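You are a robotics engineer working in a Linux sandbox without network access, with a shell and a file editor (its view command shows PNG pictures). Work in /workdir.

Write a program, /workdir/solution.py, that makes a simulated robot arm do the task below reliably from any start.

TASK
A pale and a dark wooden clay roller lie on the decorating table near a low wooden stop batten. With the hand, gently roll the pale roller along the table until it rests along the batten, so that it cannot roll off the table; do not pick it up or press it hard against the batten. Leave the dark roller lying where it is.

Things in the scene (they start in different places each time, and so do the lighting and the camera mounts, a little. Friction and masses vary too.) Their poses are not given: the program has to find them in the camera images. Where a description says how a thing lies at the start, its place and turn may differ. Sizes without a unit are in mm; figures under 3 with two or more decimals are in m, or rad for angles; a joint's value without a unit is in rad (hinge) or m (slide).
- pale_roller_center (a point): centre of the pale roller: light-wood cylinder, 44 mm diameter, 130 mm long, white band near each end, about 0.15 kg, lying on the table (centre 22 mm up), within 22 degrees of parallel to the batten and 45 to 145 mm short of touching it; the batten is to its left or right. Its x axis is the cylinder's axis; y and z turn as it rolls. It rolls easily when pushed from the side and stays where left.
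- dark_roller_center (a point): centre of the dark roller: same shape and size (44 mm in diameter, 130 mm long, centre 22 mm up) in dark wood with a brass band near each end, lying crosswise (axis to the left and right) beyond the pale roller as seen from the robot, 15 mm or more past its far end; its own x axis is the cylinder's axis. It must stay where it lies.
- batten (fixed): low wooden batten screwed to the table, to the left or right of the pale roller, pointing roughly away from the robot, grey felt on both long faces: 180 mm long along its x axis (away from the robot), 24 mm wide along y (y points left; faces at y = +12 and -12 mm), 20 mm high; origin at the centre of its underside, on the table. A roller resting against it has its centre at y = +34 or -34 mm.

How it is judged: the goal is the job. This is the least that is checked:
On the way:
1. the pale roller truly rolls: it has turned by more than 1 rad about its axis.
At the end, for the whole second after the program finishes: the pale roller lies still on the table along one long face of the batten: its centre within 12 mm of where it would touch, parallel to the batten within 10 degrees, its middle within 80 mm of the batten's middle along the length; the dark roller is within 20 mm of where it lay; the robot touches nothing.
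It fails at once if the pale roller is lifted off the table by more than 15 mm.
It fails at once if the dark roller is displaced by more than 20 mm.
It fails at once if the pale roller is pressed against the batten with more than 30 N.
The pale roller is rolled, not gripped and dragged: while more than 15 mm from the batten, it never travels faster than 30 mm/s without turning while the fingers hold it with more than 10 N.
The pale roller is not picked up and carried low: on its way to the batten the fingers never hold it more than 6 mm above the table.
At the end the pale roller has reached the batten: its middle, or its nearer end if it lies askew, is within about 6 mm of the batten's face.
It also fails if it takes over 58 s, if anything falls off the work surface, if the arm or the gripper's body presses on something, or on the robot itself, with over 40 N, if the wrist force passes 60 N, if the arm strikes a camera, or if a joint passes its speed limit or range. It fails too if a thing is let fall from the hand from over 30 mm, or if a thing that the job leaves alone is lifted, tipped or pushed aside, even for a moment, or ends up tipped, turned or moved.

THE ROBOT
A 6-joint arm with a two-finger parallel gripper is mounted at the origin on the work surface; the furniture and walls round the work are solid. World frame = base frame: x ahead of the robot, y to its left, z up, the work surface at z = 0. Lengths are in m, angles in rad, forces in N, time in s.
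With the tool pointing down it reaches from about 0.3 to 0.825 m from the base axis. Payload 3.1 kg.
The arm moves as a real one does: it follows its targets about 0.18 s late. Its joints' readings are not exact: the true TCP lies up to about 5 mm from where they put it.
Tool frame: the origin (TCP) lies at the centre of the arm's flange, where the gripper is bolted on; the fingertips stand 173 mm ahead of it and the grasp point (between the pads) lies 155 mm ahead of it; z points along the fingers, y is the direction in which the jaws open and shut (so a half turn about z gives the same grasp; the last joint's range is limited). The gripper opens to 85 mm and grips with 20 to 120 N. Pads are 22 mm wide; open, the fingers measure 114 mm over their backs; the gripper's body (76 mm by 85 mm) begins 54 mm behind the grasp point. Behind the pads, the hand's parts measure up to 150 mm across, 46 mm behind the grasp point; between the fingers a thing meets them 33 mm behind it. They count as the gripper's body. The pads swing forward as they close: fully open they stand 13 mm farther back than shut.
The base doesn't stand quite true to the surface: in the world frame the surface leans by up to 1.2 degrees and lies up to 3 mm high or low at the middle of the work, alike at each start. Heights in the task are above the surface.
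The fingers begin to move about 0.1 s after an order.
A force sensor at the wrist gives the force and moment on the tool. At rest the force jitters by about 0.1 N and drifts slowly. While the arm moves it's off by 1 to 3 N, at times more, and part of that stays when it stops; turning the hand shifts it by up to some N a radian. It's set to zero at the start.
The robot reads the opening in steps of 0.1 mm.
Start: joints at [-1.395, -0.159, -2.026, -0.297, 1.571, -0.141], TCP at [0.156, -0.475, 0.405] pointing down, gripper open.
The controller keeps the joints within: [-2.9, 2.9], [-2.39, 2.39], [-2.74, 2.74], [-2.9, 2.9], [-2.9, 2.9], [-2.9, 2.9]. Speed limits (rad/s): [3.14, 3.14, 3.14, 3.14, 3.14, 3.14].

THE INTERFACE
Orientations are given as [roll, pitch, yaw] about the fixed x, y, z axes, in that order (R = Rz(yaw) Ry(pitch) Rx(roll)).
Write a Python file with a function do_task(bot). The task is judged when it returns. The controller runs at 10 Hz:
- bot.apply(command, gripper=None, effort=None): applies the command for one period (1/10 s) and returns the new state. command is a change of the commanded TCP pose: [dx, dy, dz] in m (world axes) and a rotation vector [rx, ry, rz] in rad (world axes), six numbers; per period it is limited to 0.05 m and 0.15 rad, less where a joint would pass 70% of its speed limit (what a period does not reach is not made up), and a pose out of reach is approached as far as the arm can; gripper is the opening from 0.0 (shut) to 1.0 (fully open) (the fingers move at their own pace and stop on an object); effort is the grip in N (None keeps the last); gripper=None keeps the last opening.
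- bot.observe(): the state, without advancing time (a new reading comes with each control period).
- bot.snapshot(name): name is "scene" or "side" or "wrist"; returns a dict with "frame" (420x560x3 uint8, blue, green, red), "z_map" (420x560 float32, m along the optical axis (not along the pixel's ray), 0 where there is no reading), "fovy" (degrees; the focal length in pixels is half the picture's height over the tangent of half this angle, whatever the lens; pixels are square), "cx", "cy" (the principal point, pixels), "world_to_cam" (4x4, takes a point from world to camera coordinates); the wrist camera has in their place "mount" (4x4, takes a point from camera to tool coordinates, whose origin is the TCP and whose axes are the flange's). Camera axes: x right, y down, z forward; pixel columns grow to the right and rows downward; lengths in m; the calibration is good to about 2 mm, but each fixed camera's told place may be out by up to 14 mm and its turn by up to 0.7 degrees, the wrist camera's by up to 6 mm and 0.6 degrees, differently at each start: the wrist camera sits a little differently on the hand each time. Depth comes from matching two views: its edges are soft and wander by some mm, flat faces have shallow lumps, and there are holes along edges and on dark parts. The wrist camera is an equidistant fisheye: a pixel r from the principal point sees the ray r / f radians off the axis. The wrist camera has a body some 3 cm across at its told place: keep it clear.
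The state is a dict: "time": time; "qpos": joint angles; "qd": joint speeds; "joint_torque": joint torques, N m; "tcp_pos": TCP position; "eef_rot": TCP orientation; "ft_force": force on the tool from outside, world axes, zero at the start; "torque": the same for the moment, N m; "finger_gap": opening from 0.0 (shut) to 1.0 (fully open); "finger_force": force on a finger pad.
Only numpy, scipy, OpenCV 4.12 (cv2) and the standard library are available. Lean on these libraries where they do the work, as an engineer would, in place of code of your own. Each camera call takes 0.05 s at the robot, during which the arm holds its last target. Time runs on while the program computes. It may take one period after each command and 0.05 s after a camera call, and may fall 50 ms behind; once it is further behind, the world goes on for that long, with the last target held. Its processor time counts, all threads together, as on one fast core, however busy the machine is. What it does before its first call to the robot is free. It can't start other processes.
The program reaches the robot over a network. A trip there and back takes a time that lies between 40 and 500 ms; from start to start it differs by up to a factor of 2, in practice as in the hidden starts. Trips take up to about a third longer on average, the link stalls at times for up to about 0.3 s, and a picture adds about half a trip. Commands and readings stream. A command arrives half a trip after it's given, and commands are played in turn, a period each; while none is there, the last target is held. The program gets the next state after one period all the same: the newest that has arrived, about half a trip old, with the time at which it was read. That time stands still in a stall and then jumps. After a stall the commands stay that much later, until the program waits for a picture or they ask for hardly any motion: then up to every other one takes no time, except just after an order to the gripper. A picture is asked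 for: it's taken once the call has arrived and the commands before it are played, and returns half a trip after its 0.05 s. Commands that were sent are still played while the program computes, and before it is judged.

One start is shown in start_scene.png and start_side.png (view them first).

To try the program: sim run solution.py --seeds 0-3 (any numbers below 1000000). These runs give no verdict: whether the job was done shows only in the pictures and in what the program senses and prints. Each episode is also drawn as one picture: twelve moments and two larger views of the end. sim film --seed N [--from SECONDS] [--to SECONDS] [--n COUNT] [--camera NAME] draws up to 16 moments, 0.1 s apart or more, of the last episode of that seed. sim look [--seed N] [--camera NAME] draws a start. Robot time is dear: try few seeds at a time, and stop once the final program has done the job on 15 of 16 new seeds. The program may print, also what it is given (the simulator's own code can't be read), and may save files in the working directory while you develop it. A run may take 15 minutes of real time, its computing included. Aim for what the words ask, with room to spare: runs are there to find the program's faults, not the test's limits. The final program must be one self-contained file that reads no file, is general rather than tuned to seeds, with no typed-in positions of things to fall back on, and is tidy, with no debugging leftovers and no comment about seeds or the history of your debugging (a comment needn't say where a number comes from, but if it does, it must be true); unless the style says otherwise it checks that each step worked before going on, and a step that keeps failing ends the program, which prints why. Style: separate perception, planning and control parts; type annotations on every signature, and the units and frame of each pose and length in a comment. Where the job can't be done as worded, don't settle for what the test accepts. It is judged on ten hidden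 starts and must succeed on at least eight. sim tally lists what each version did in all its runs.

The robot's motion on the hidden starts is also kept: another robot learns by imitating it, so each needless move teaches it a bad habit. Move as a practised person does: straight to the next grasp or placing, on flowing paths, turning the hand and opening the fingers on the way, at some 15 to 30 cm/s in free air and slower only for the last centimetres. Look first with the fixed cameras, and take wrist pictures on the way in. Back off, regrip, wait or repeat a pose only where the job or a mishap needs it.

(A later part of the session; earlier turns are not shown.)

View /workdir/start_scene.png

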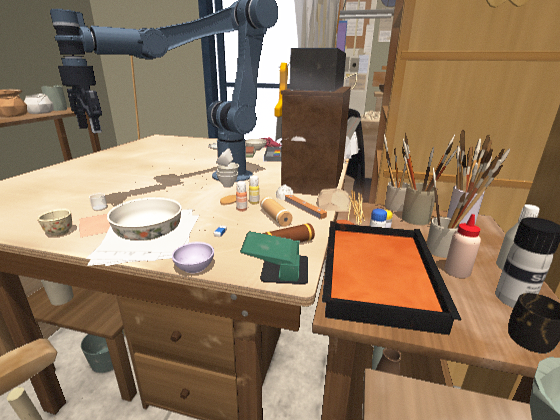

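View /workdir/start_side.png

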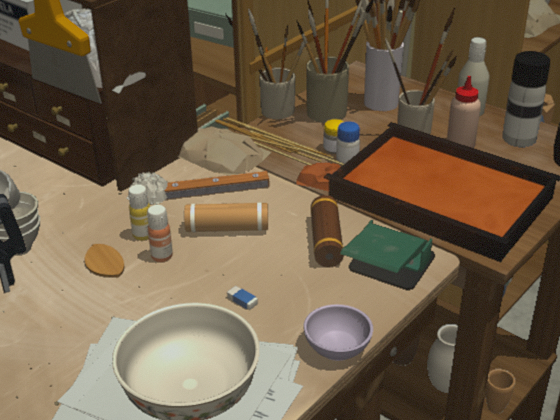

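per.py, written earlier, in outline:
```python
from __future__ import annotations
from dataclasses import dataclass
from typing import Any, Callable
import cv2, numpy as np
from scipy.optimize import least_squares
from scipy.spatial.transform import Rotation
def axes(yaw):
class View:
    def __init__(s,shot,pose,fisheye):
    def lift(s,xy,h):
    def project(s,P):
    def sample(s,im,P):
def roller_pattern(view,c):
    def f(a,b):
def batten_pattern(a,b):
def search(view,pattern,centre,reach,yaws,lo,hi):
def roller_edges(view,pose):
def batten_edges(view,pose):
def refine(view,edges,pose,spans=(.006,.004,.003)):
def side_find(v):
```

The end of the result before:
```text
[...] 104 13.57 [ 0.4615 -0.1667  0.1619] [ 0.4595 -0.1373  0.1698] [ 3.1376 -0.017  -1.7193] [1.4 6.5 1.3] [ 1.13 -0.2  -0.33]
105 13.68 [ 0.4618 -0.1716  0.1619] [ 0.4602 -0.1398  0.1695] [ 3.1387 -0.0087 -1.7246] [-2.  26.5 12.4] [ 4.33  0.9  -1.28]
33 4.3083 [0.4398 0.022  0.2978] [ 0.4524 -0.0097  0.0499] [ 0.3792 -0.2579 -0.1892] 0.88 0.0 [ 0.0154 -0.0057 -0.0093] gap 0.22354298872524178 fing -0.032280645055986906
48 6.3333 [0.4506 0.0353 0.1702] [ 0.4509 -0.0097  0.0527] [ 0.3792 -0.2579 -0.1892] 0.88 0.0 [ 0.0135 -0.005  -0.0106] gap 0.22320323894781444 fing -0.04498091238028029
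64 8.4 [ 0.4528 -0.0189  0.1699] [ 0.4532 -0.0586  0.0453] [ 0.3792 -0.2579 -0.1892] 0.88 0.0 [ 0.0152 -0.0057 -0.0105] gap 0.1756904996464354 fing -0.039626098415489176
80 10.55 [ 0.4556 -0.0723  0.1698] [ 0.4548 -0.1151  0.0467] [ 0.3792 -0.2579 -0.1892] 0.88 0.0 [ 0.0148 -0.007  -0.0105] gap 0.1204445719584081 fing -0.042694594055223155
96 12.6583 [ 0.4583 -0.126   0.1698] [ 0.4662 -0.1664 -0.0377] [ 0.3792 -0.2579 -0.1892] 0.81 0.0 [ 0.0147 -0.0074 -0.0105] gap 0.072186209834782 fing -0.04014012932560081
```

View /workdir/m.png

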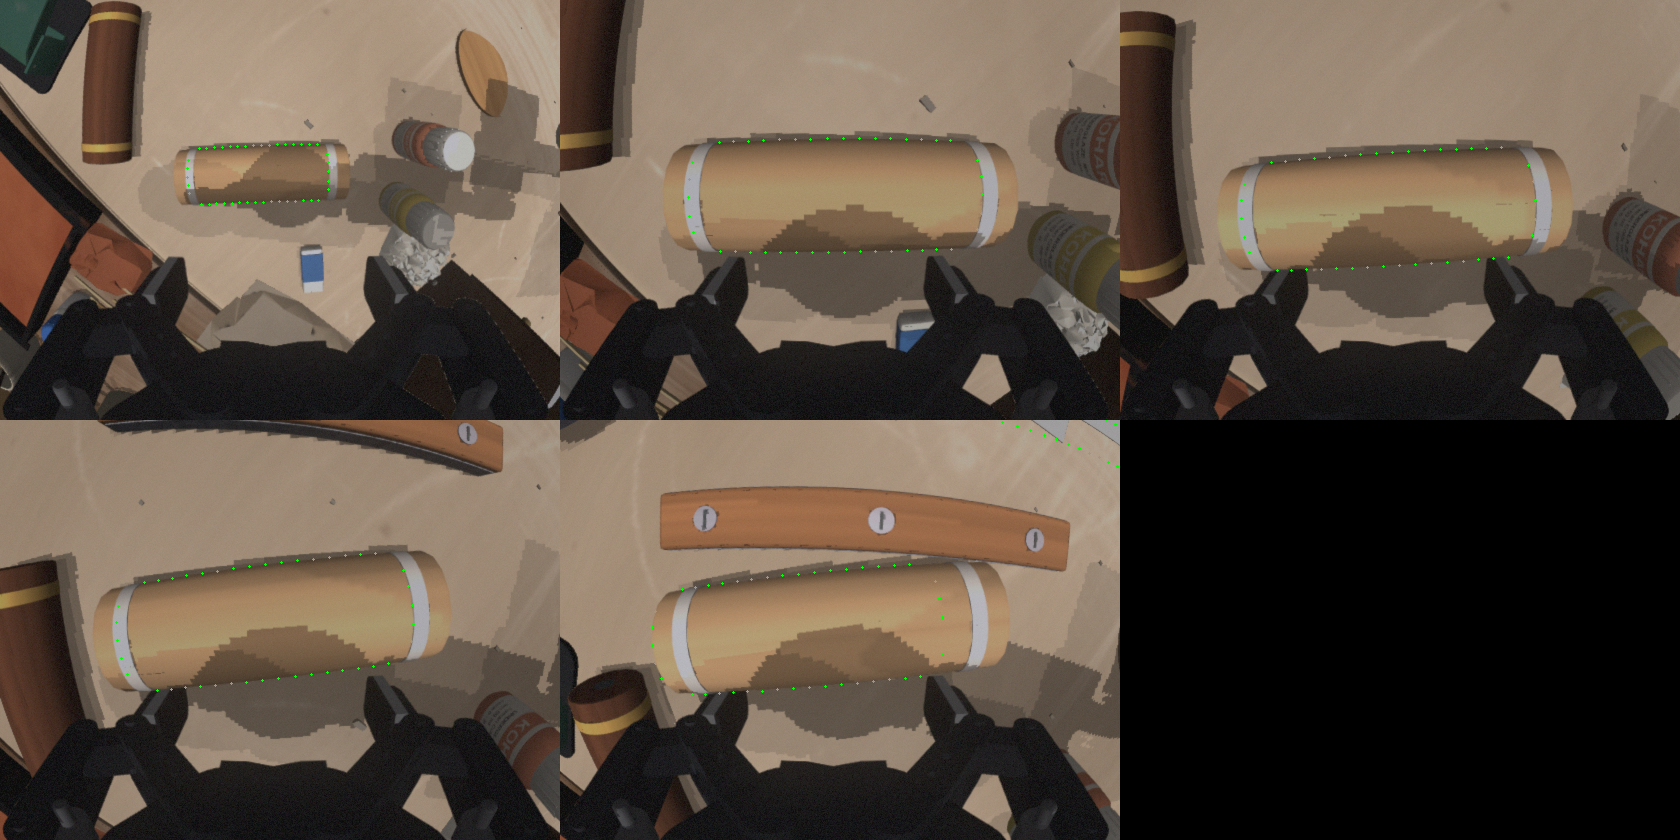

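```bash
cd /workdir; cat > t3.py <<'E'
from per import *
import pickle
fs=[l.split()[1] for l in open('looks.txt')]
for i in range(42):
    s=pickle.load(open(f'data/s{i if i<12 else 7}.pkl','rb'))['side']
    if i>=12:s['frame']=cv2.imread(fs[i-12])
    v=View(s,np.linalg.inv(s['world_to_cam']),False);r,b,q=side_find(v)
    sg=np.sign(b[1]-r[1]);a,n=axes(b[2]);n=n*sg;d=r[2]-b[2]
    gap=(b[:2]-r[:2])@n-.034
    free=(gap+.022-.065*abs(np.sin(d))-.022*np.cos(d))/np.cos(d)
    e=r[:2]+axes(r[2])[1]*sg*free
    print(i,int(sg),'gap %.0f skew %.0f free %.0f along0 %.0f along1 %.0f'%(gap*1e3,np.degrees(d),free*1e3,(r[:2]-b[:2])@a*1e3,(e-b[:2])@a*1e3))
E
python3 t3.py
cat > t4.py <<'E'
from per import *
import pickle
import matplotlib
E
python3 t4.py
cat > t4.py <<'E'
from per import *
import pickle
np.set_printoptions(precision=1,suppress=True,linewidth=200)
im=np.zeros((900,1800,3),np.uint8)
for i in range(12):
    s=pickle.load(open(f'data/s{i}.pkl','rb'))['wrist']
    z=s['z_map'];f=210/np.tan(np.radians(s['fovy'])/2);v,u=np.nonzero((z>0)&(z<.2))
    xy=(np.c_[u,v]-[s['cx'],s['cy']])/f;a=np.linalg.norm(xy,axis=1,keepdims=True);xy*=np.tan(a)/a
    P=(np.c_[xy,np.ones(len(xy))]*z[v,u,None])@s['mount'][:3,:3].T+s['mount'][:3,3]
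    if i==0:
        for p in P:
            cv2.circle(im,(int(500+p[1]*5000),int(p[2]*5000)),0,(255,int(np.clip(p[0]*6000+60,0,255)),0));cv2.circle(im,(int(1300+p[0]*5000),int(p[2]*5000)),0,(255,255,255))
    o=[]
    for sg in (-1,1):
        Q=P[(P[:,2]>.13)&(P[:,2]<.175)&(P[:,1]*sg>.03)&(abs(P[:,0])<.025)]
        o+=[np.percentile(Q[:,0],85),np.percentile(Q[:,1]*sg,25)*sg,np.percentile(Q[:,2],98)]
    print(i,np.array(o)*1e3)
for k in range(0,1800,100):cv2.line(im,(k,0),(k,900),(0,90,0));cv2.line(im,(0,k),(1800,k),(0,90,0))
cv2.imwrite('m.png',im)
E
python3 t4.py
```

View /workdir/m.png

```text
0 -1 gap 83 skew 24 free 65 along0 17 along1 43
1 1 gap 31 skew 5 free 26 along0 -3 along1 -6
2 -1 gap 133 skew 9 free 124 along0 -12 along1 8
3 1 gap 114 skew 2 free 111 along0 -49 along1 -53
4 -1 gap 163 skew 12 free 153 along0 -14 along1 18
5 1 gap 35 skew 9 free 25 along0 1 along1 -3
6 -1 gap 43 skew -2 free 41 along0 -74 along1 -76
7 1 gap 168 skew -14 free 158 along0 35 along1 73
8 -1 gap 99 skew 1 free 98 along0 -13 along1 -12
9 1 gap 61 skew 2 free 59 along0 40 along1 38
10 -1 gap 153 skew 17 free 141 along0 -31 along1 11
11 -1 gap 85 skew 15 free 71 along0 26 along1 44
12 1 gap 135 skew -10 free 125 along0 -22 along1 -1
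13 1 gap 58 skew 9 free 48 along0 37 along1 29
14 1 gap 48 skew -4 free 44 along0 -5 along1 -2
15 -1 gap 130 skew 5 free 125 along0 -23 along1 -11
16 1 gap 66 skew 15 free 52 along0 29 along1 15
17 -1 gap 104 skew 6 free 98 along0 -60 along1 -50
18 1 gap 180 skew 22 free 170 along0 66 along1 2
19 1 gap 82 skew 16 free 67 along0 64 along1 45
20 1 gap 111 skew -5 free 106 along0 -15 along1 -7
21 -1 gap 116 skew 14 free 105 along0 17 along1 41
22 1 gap 69 skew 2 free 66 along0 -17 along1 -20
23 -1 gap 102 skew 18 free 87 along0 32 along1 59
24 1 gap 66 skew 5 free 61 along0 69 along1 63
25 -1 gap 124 skew 6 free 118 along0 27 along1 41
26 -1 gap 66 skew -7 free 58 along0 -73 along1 -80
27 1 gap 136 skew 16 free 124 along0 38 along1 4
28 -1 gap 75 skew 9 free 67 along0 -93 along1 -83
29 -1 gap 100 skew 11 free 90 along0 50 along1 67
30 -1 gap 60 skew -6 free 54 along0 -6 along1 -12
31 1 gap 65 skew 19 free 48 along0 21 along1 5
32 1 gap 82 skew 18 free 66 along0 41 along1 20
33 1 gap 178 skew -9 free 171 along0 43 along1 70
34 -1 gap 65 skew 2 free 63 along0 -48 along1 -46
35 1 gap 34 skew 3 free 30 along0 -3 along1 -5
36 -1 gap 77 skew -1 free 76 along0 -19 along1 -20
37 1 gap 39 skew 5 free 33 along0 1 along1 -2
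38 -1 gap 53 skew -11 free 42 along0 7 along1 -1
39 1 gap 48 skew 13 free 34 along0 -4 along1 -11
40 1 gap 48 skew 24 free 25 along0 28 along1 18
41 -1 gap 60 skew -4 free 55 along0 26 along1 22
0 [  7.8 -39.6 166.4   8.   45.3 164.1]
1 [  7.8 -46.  165.4   8.4  39.4 164.6]
2 [  6.3 -41.2 165.7   5.7  44.4 167.4]
3 [ 10.9 -41.5 168.4  10.8  43.9 163.8]
4 [ 11.3 -41.6 168.7  11.7  43.7 168.1]
5 [ 14.5 -40.5 167.8  13.8  45.4 167. ]
6 [ 10.2 -40.  162.   10.3  45.5 161.9]
7 [  9.7 -43.7 164.9  10.1  42.4 165. ]
8 [  8.8 -44.1 164.4   8.7  41.6 164.4]
9 [ 10.1 -39.3 166.2  10.6  45.8 162.8]
10 [  6.9 -45.4 165.9   7.1  39.8 167.1]
11 [  5.9 -40.4 165.3   5.8  45.2 164.4]
Traceback (most recent call last):
  File "/workdir/t4.py", line 3, in <module>
    import matplotlib
ModuleNotFoundError: No module named 'matplotlib'
```

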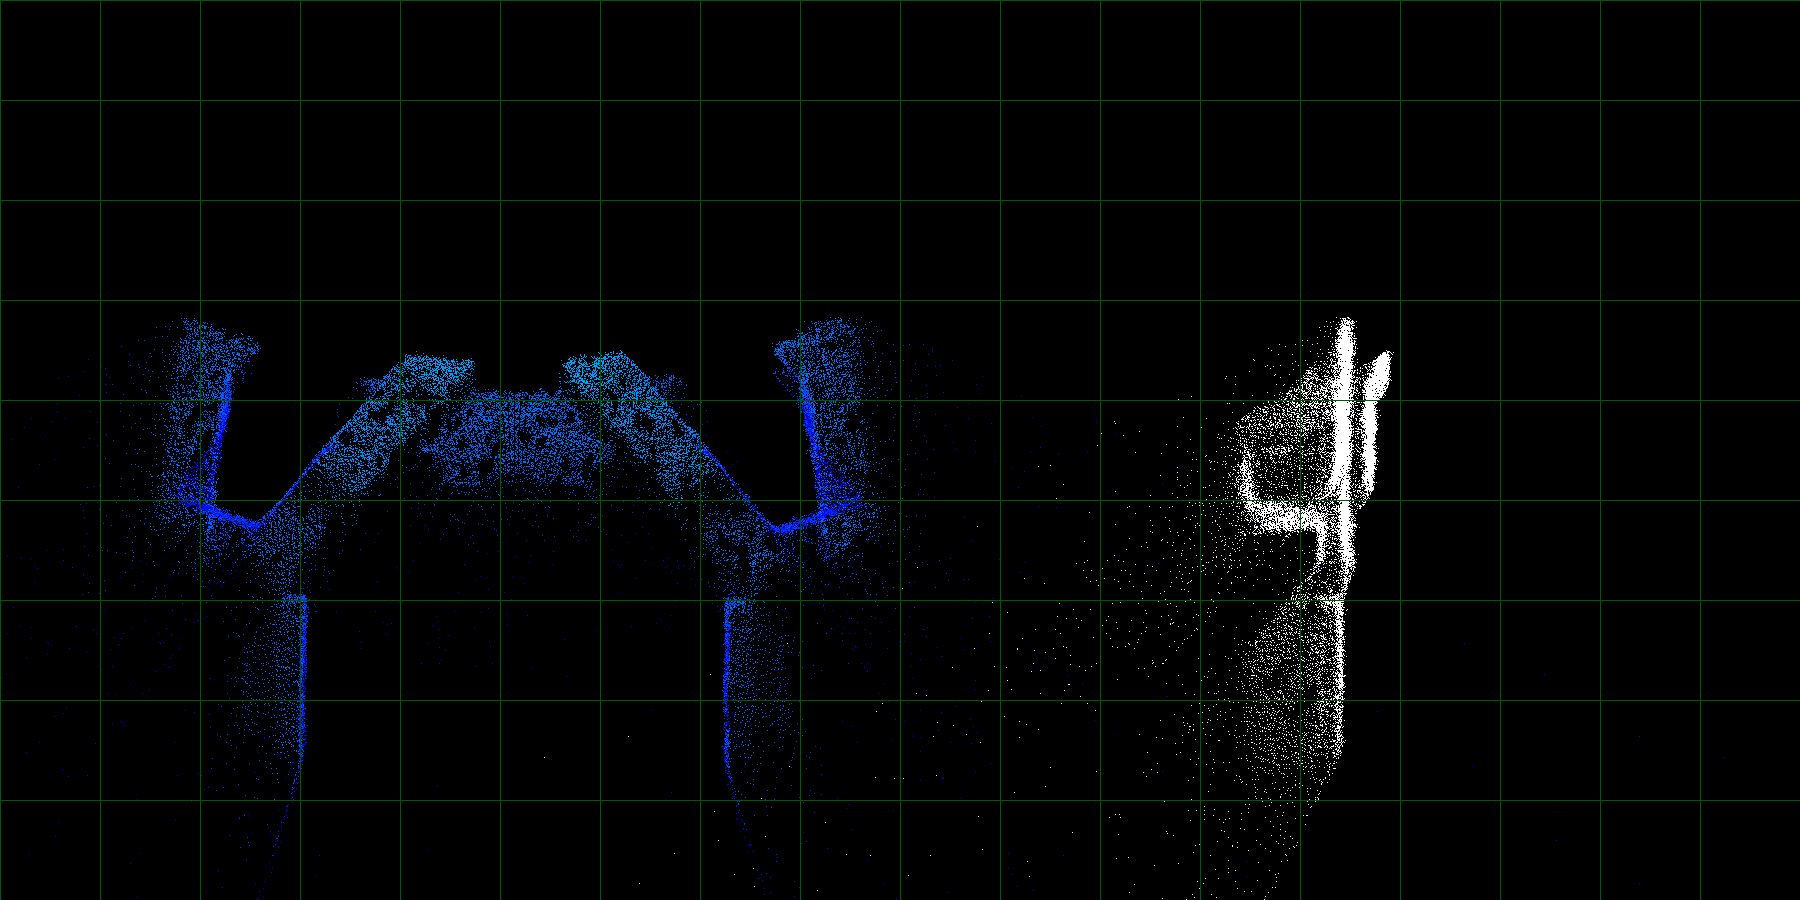

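```bash
cd /workdir; cat per.py > exp2.py; cat >> exp2.py <<'E'
import pickle
def do_task(bot):
    side=bot.snapshot('side');v=View(side,np.linalg.inv(side['world_to_cam']),False);r,b,q=side_find(v)
    sg=np.sign(b[1]-r[1]);n=axes(b[2])[1]*sg;yaw=b[2]+sg*np.pi/2
    span=(b[:2]-r[:2])@n+.025+.075
    h=max(.27,span/.81);tcp=np.r_[r[:2]+n*(-.075+h*.466-.074),h+.031]
    p0=np.array([.156,-.475,.405,-1.254]);p1=np.r_[tcp,yaw];N=28;cur=p0
    for k in range(1,N+3):
        u=min(k/N,1);u=u*u*(3-2*u);p=p0+(p1-p0)*u;d=p-cur;cur=p
        bot.apply(np.r_[d[:3],0,0,d[3]],.05)
    s=bot.snapshot('wrist');st=bot.observe()
    after=[bot.apply(np.zeros(6)) for _ in range(3)]
    print(p1,st['tcp_pos'],st['eef_rot'],st['finger_gap'],after[-1]['tcp_pos'])
    pickle.dump((side,s,st,r,b),open('data/w_%d_%d.pkl'%(r[0]*1000,-r[1]*1000),'wb'))
E
sim run exp2.py --seeds 0,3,7,8,9,10,26,28; ls -tr data/w_*
```

```text
seed 0: ran (5.83 s)
  peaks (forces smoothed over 0.04 s; joint_speed as a share of its limit): {'wrist_N': 1.73, 'joint_speed': 0.31}
  printed:
    [ 0.47979103 -0.01992071  0.301      -1.79036279] [ 0.4792856  -0.01975467  0.30054435] [ 3.14116737e+00 -5.35418470e-04 -1.78963798e+00] 0.05009367681498828 [ 0.47952641 -0.01977607  0.30064588]
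seed 3: ran (5.88 s)
  peaks (forces smoothed over 0.04 s; joint_speed as a share of its limit): {'wrist_N': 1.34, 'joint_speed': 0.3}
  printed:
    [ 0.42102042 -0.11154191  0.33670283  1.59882096] [ 0.42027592 -0.1120492   0.33600738] [-3.14000550e+00  1.02362550e-03  1.58998264e+00] 0.05009367681498828 [ 0.42074701 -0.11164649  0.33632016]
seed 7: ran (5.87 s)
  peaks (forces smoothed over 0.04 s; joint_speed as a share of its limit): {'wrist_N': 1.63, 'joint_speed': 0.27}
  printed:
    [ 0.44993711 -0.11195052  0.40370449  1.44069355] [ 0.44928713 -0.11238309  0.40304068] [-3.14041721e+00  1.12255489e-03  1.43944864e+00] 0.05009367681498828 [ 0.44965368 -0.1120809   0.40329379]
seed 8: ran (6.16 s)
  peaks (forces smoothed over 0.04 s; joint_speed as a share of its limit): {'wrist_N': 1.55, 'joint_speed': 0.24}
  printed:
    [ 0.4536095  -0.05754906  0.31850369 -1.47144963] [ 0.45287245 -0.05774145  0.31802842] [ 3.14102028e+00 -2.16149096e-04 -1.47113778e+00] 0.05009367681498828 [ 0.45330209 -0.05770355  0.3181289 ]
seed 9: ran (5.94 s)
  peaks (forces smoothed over 0.04 s; joint_speed as a share of its limit): {'wrist_N': 1.38, 'joint_speed': 0.27}
  printed:
    [ 0.49439961 -0.0423963   0.301       1.67924095] [ 0.49367766 -0.04273284  0.30043485] [-3.14041068e+00  1.00076575e-03  1.64984785e+00] 0.05009367681498828 [ 0.49409829 -0.04255385  0.30061056]
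seed 10: ran (6.09 s)
  peaks (forces smoothed over 0.04 s; joint_speed as a share of its limit): {'wrist_N': 1.61, 'joint_speed': 0.3}
  printed:
    [ 0.43046223 -0.01224268  0.38577304 -1.72827803] [ 0.43005537 -0.01126174  0.38519202] [ 3.14110116e+00  2.98422585e-03 -1.72613226e+00] 0.05009367681498828 [ 0.43024232 -0.01143469  0.38539857]
seed 26: ran (5.82 s)
  peaks (forces smoothed over 0.04 s; joint_speed as a share of its limit): {'wrist_N': 1.46, 'joint_speed': 0.22}
  printed:
    [ 0.40983985 -0.09798068  0.301      -1.50247626] [ 0.40939104 -0.09815088  0.30057712] [ 3.14123930e+00 -1.72935716e-04 -1.50264874e+00] 0.05009367681498828 [ 0.40957465 -0.09811434  0.30065801]
seed 28: ran (5.83 s)
  peaks (forces smoothed over 0.04 s; joint_speed as a share of its limit): {'wrist_N': 1.65, 'joint_speed': 0.3}
  printed:
    [ 0.42623168 -0.04469237  0.301      -1.78127078] [ 0.42571243 -0.04440565  0.30051386] [ 3.14114169e+00 -5.25387973e-04 -1.78022411e+00] 0.05009367681498828 [ 0.42598025 -0.04446912  0.30062497]
seed 0 drawn, picture: /workdir/pics/film_21_0.png
seed 3 drawn, picture: /workdir/pics/film_21_3.png
seed 7 drawn, picture: /workdir/pics/film_21_7.png
seed 8 drawn, picture: /workdir/pics/film_21_8.png
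seed 9 drawn, picture: /workdir/pics/film_21_9.png
seed 10 drawn, picture: /workdir/pics/film_21_10.png
seed 26 drawn, picture: /workdir/pics/film_21_26.png
seed 28 drawn, picture: /workdir/pics/film_21_28.png
8 run
data/w_474_42.pkl
data/w_446_136.pkl
data/w_420_105.pkl
data/w_455_72.pkl
data/w_411_121.pkl
data/w_491_19.pkl
data/w_421_67.pkl
data/w_433_-3.pkl
```

```bash
cd /workdir/data; mv w_474_42.pkl w0.pkl; mv w_446_136.pkl w7.pkl; mv w_420_105.pkl w3.pkl; mv w_455_72.pkl w8.pkl; mv w_411_121.pkl w26.pkl; mv w_491_19.pkl w9.pkl; mv w_421_67.pkl w28.pkl; mv w_433_-3.pkl w10.pkl; cd ..
cat > t5.py <<'E'
from per import *
import pickle
np.set_printoptions(precision=4,suppress=True,linewidth=200)
ims=[];hs=[]
for i in (0,3,7,8,9,10,26,28):
    side,s,st,r0,b0=pickle.load(open(f'data/w{i}.pkl','rb'))
    T=np.eye(4);T[:3,:3]=Rotation.from_euler('xyz',st['eef_rot']).as_matrix();T[:3,3]=st['tcp_pos']
    v=View(s,T@s['mount'],True)
    _,r=search(v,roller_pattern(v,r0[:2]),r0[:2],.04,r0[2]+np.radians([-4,0,4]),-.2,.35);r,qr,er=refine(v,roller_edges,r)
    _,b=search(v,batten_pattern,b0[:2],.04,b0[2]+np.radians([-4,0,4]),.1,.7);b,qb,eb=refine(v,batten_edges,b)
    rel=lambda r,b:np.r_[np.array(axes(b[2]))@(r-b)[:2],r[2]-b[2]]
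    print(i,r-r0,rel(r,b),rel(r0,b0),round(qr,2),round(qb,2),v.plane,v.plane@[.45,-.05,1],(er[-5:]*1e3).round(1))
    P=(v.points-T[:3,3])@T[:3,:3];Q=P[(P[:,2]>.14)&(P[:,2]<.19)&(abs(P[:,0])<.025)&(abs(P[:,1])<.03)]
    print('    ',len(Q),np.percentile(Q[:,0],[50,85]),np.median(Q[:,1]),np.percentile(Q[:,2],[90,98]))
    ims.append(draw(v,r,b))
    P=v.points;H=P[:,2]-P[:,:2]@v.plane[:2]-v.plane[2];im=np.zeros((420,560,3),np.uint8)
    C=cv2.applyColorMap(np.clip((H+.005)/.095*255,0,255).astype(np.uint8),cv2.COLORMAP_TURBO)[:,0]
    px=lambda p:(int(280+(p[0]-r[0])*1400),int(210-(p[1]-(r[1]+b[1])/2)*1400))
    for k in np.argsort(H):
        if H[k]<.115:cv2.circle(im,px(P[k]),1,C[k].tolist() if H[k]>.005 else (60,60,60),-1)
    for p,l,w in ((r,.065,.022),(b,.09,.012)):
        a,n=axes(p[2]);cv2.polylines(im,[np.array([px(p[:2]+a*l*x+n*w*y) for x,y in((1,1),(1,-1),(-1,-1),(-1,1))])],True,(255,255,255))
    hs.append(im)
cv2.imwrite('m.png',np.vstack([np.hstack(ims[:4]),np.hstack(hs[:4]),np.hstack(ims[4:]),np.hstack(hs[4:])]))
E
python3 t5.py
```

View /workdir/m.png

```text
0 [ 0.0103 -0.0041  0.0112] [0.0189 0.1098 0.4101] [0.0171 0.1175 0.411 ] 0.88 0.88 [ 0.0222 -0.0089 -0.0043] 0.006133717273111284 [0.5 0.5 0.6 0.4 1. ]
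     427 [0.0049 0.0082] 0.005498250966129775 [0.1663 0.1844]
3 [-0.0088 -0.0024  0.0155] [-0.0488 -0.1504  0.0432] [-0.0488 -0.1476  0.0375] 0.88 1.0 [ 0.0098 -0.0111  0.0003] 0.0053063424644420615 [-0.   0.1  0.1 -0.1 -0.2]
     387 [0.0085 0.0111] 0.003978729904007229 [0.165  0.1795]
7 [ 0.0175 -0.0094  0.0222] [ 0.0374 -0.2058 -0.2421] [ 0.0352 -0.2019 -0.241 ] 0.88 1.0 [ 0.0156 -0.0144 -0.0062] 0.0015137886106267257 [0.5 0.6 0.4 0.4 0.5]
     423 [0.0073 0.01  ] -0.003132098988644929 [0.1664 0.1836]
8 [0.0021 0.0159 0.0092] [-0.0157  0.1282  0.0098] [-0.0135  0.1329  0.0115] 0.83 1.0 [ 0.0076 -0.009  -0.0015] 0.002366441981063123 [2.2 2.2 2.  2.1 2. ]
     429 [0.0065 0.009 ] 0.001205816987210969 [0.1678 0.181 ]
9 [ 0.0202 -0.0017  0.0151] [ 0.0383 -0.0972  0.0315] [ 0.04   -0.0952  0.0268] 0.88 0.98 [ 0.0157 -0.0012 -0.0033] 0.003867833172802433 [0.5 0.6 0.7 0.7 0.6]
     465 [0.0074 0.0108] 0.0008377228504737297 [0.1659 0.1769]
10 [ 0.0137 -0.0121  0.0133] [-0.0301  0.1815  0.3091] [-0.0312  0.1874  0.3013] 0.88 1.0 [ 0.0186 -0.0106 -0.0085] 0.00039062579115429 [0.7 0.5 0.5 0.7 0.6]
     440 [0.0055 0.0071] -0.000890285404635381 [0.1676 0.1776]
26 [0.0133 0.0041 0.0109] [-0.0643  0.099  -0.1215] [-0.0692  0.1041 -0.1239] 0.88 1.0 [ 0.0166 -0.0071 -0.0053] 0.002569001038997809 [0.3 0.4 0.4 0.2 0.4]
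     406 [0.0033 0.0058] 0.0022964705719867445 [0.1668 0.1821]
28 [ 0.006  -0.0117  0.0076] [-0.0859  0.1021  0.1496] [-0.0858  0.1055  0.148 ] 0.88 1.0 [ 0.0086 -0.0165 -0.0066] -0.0019419473165917696 [0.5 0.4 0.5 0.5 0.5]
     478 [0.0106 0.0128] -0.003639483981756051 [0.17   0.1801]
```

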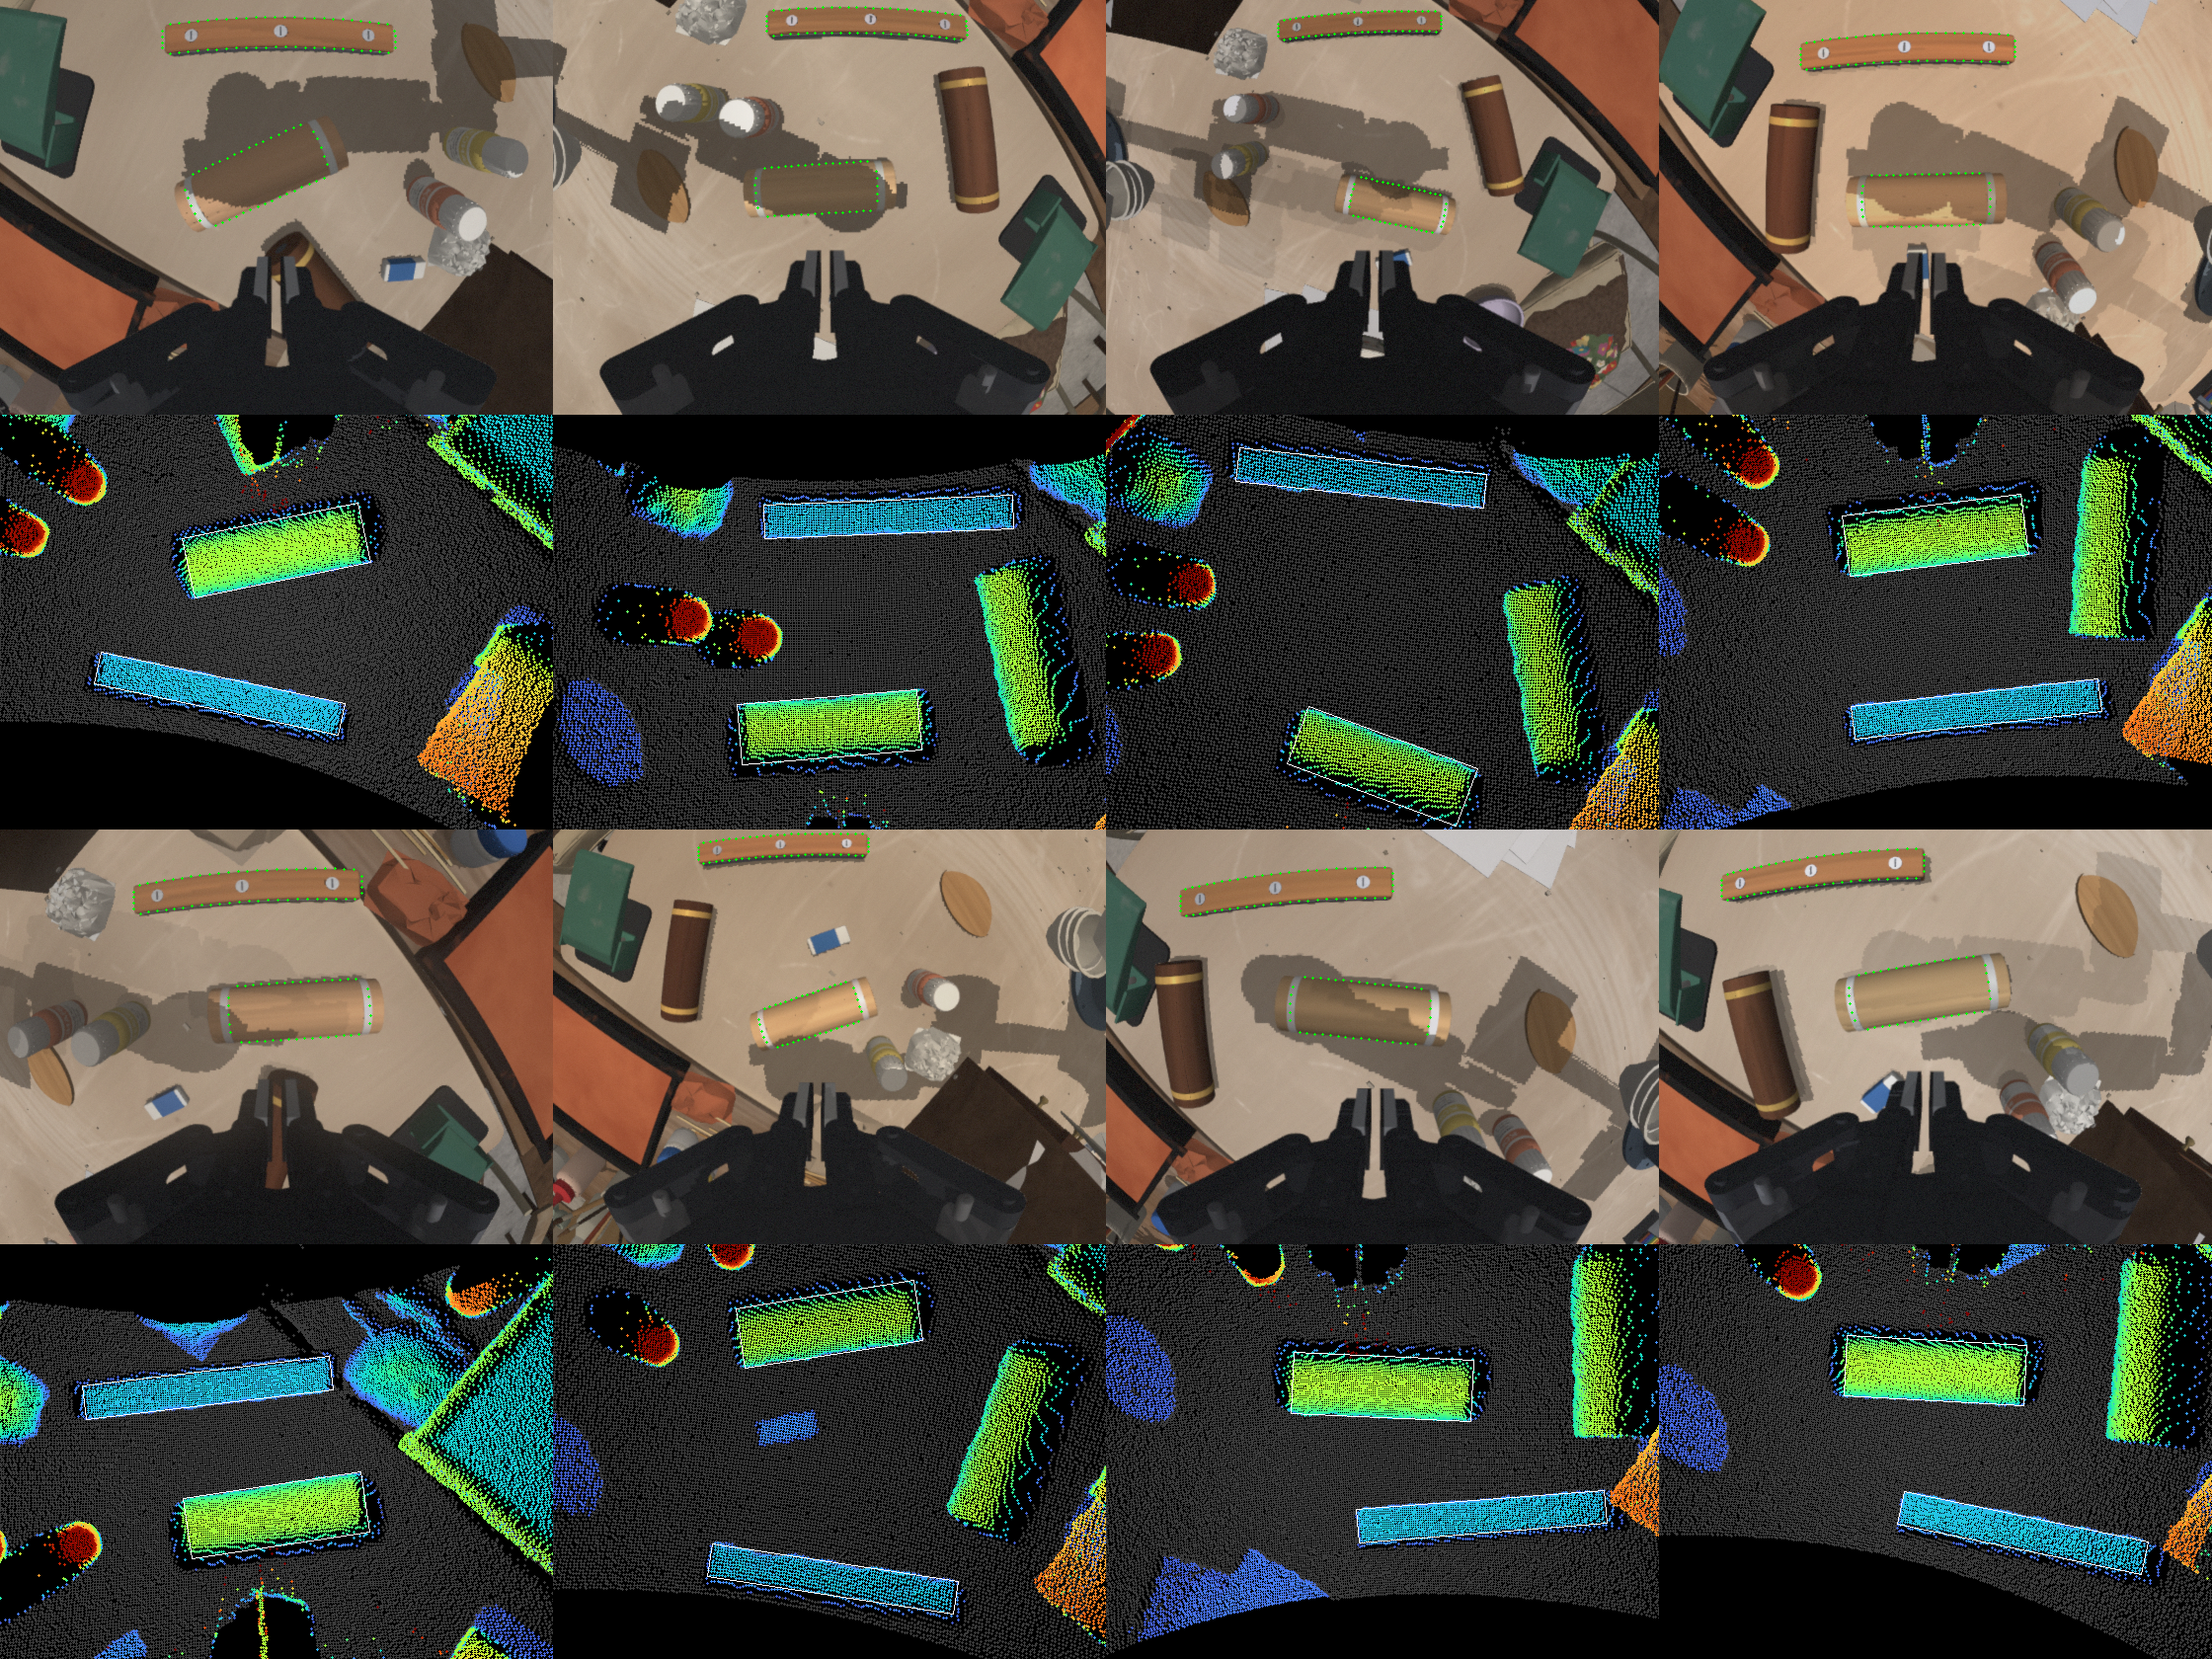

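```bash
cd /workdir; cat > t6.py <<'E'
from per import *
import pickle
np.set_printoptions(precision=1,suppress=True,linewidth=200)
for i in (3,9,26,28):
    side,s,st,r0,b0=pickle.load(open(f'data/w{i}.pkl','rb'))
    T=np.eye(4);T[:3,:3]=Rotation.from_euler('xyz',st['eef_rot']).as_matrix();T[:3,3]=st['tcp_pos']
    v=View(s,T@s['mount'],True)
    P=(v.points-T[:3,3])@T[:3,:3]
    if i in(9,):
      for z in np.arange(.17,.05,-.008):
        Q=P[(abs(P[:,2]-z)<.004)&(abs(P[:,0])<.05)&(abs(P[:,1])<.09)&(P[:,0]>-.005)]
        if len(Q)>4:print('%.0f'%((.173-z)*1e3),len(Q),np.percentile(Q[:,0],[50,95])*1e3,np.percentile(Q[:,1],[1,99])*1e3)
    _,r=search(v,roller_pattern(v,r0[:2]),r0[:2],.04,r0[2]+np.radians([-4,0,4]),-.2,.35);r,qr,er=refine(v,roller_edges,r)
    b=b0;_,b=search(v,batten_pattern,b0[:2],.04,b0[2]+np.radians([-4,0,4]),.1,.7);b,qb,eb=refine(v,batten_edges,b)
    t=np.arange(-.08,.08,.00025);w=v.sample(v.warmth,v.lift(r[:2]+t[:,None]*axes(r[2])[0],.044)[None])[0]
    k=np.nonzero(np.diff(w>.03))[0];print(i,t[k]*1e3,t[np.nonzero(np.diff(w>.18))[0]]*1e3,'sides',np.median(er[:16])*1e3,'batten',np.median(eb[:24])*1e3)
    H=v.points[:,2]-v.points[:,:2]@v.plane[:2]-v.plane[2]
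    L=(v.points[:,:2]-r[:2])@np.array(axes(r[2])).T;m=(abs(L[:,0])<.05)&(abs(L[:,1])<.014)&(H<.06)
    print('  depth circle',least_squares(lambda x:np.hypot(L[m,1]-x[0],H[m]-x[1])-.022,[0,.022]).x*1e3,'tall',np.percentile(H[(H>.07)&(H<.11)&(v.points[:,0]<.4)&(v.points[:,1]<.05)&(v.points[:,1]>-.1)],[50,90])*1e3)
E
python3 t6.py
```

```text
3 [-63.  -53.2 -46.5  50.5  57.3  67.5] [-60.7 -54.7 -44.5 -15.2 -15.   49.   58.5  66.3] sides 0.31836637540074086 batten 0.3251579218023413
  depth circle [ 0.  21.6] tall [87.1 88.5]
3 23 [ 6.8 10.6] [-13.3  20.2]
11 80 [ 9.5 11.3] [-13.1  18.6]
19 123 [ 8.  10.9] [-12.8  18.4]
27 145 [ 8.1 11.4] [-17.3  19.9]
35 167 [10.  11.1] [-30.7  32. ]
43 218 [10.2 12.9] [-31.6  40.4]
51 573 [11.3 13. ] [-32.3  39.2]
59 901 [10.4 12.3] [-37.9  47.4]
67 676 [11.3 16.8] [-45.7  51.8]
75 1207 [11.  16.9] [-48.7  54.8]
83 1425 [11.2 16.8] [-54.7  59.8]
91 2173 [10.2 17.2] [-56.3  62.7]
99 1301 [17.4 19.5] [-52.8  59.9]
107 10 [19.1 20. ] [-15.6  21.7]
9 [-67.5 -58.  -51.2  45.8  52.5  62.3] [-66.  -59.  -50.   45.   53.3  60.8] sides 0.5720996350008659 batten 0.3916263750171125
  depth circle [-0.2 21.6] tall [86.3 88.2]
26 [-68.7 -58.2 -51.5  46.5  53.   63. ] [-67.  -59.  -51.   45.8  53.8  61.8] sides 0.35824747089651626 batten 0.21098876965643507
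  depth circle [ 0.2 21.9] tall [76.8 88.6]
28 [-67.7 -58.  -51.2  46.8  53.8  63.3] [-66.5 -58.7 -50.5  46.   54.5  61.8] sides 0.5265860543493912 batten 0.133708299408793
  depth circle [ 0.5 21.8] tall [86.7 89. ]
```

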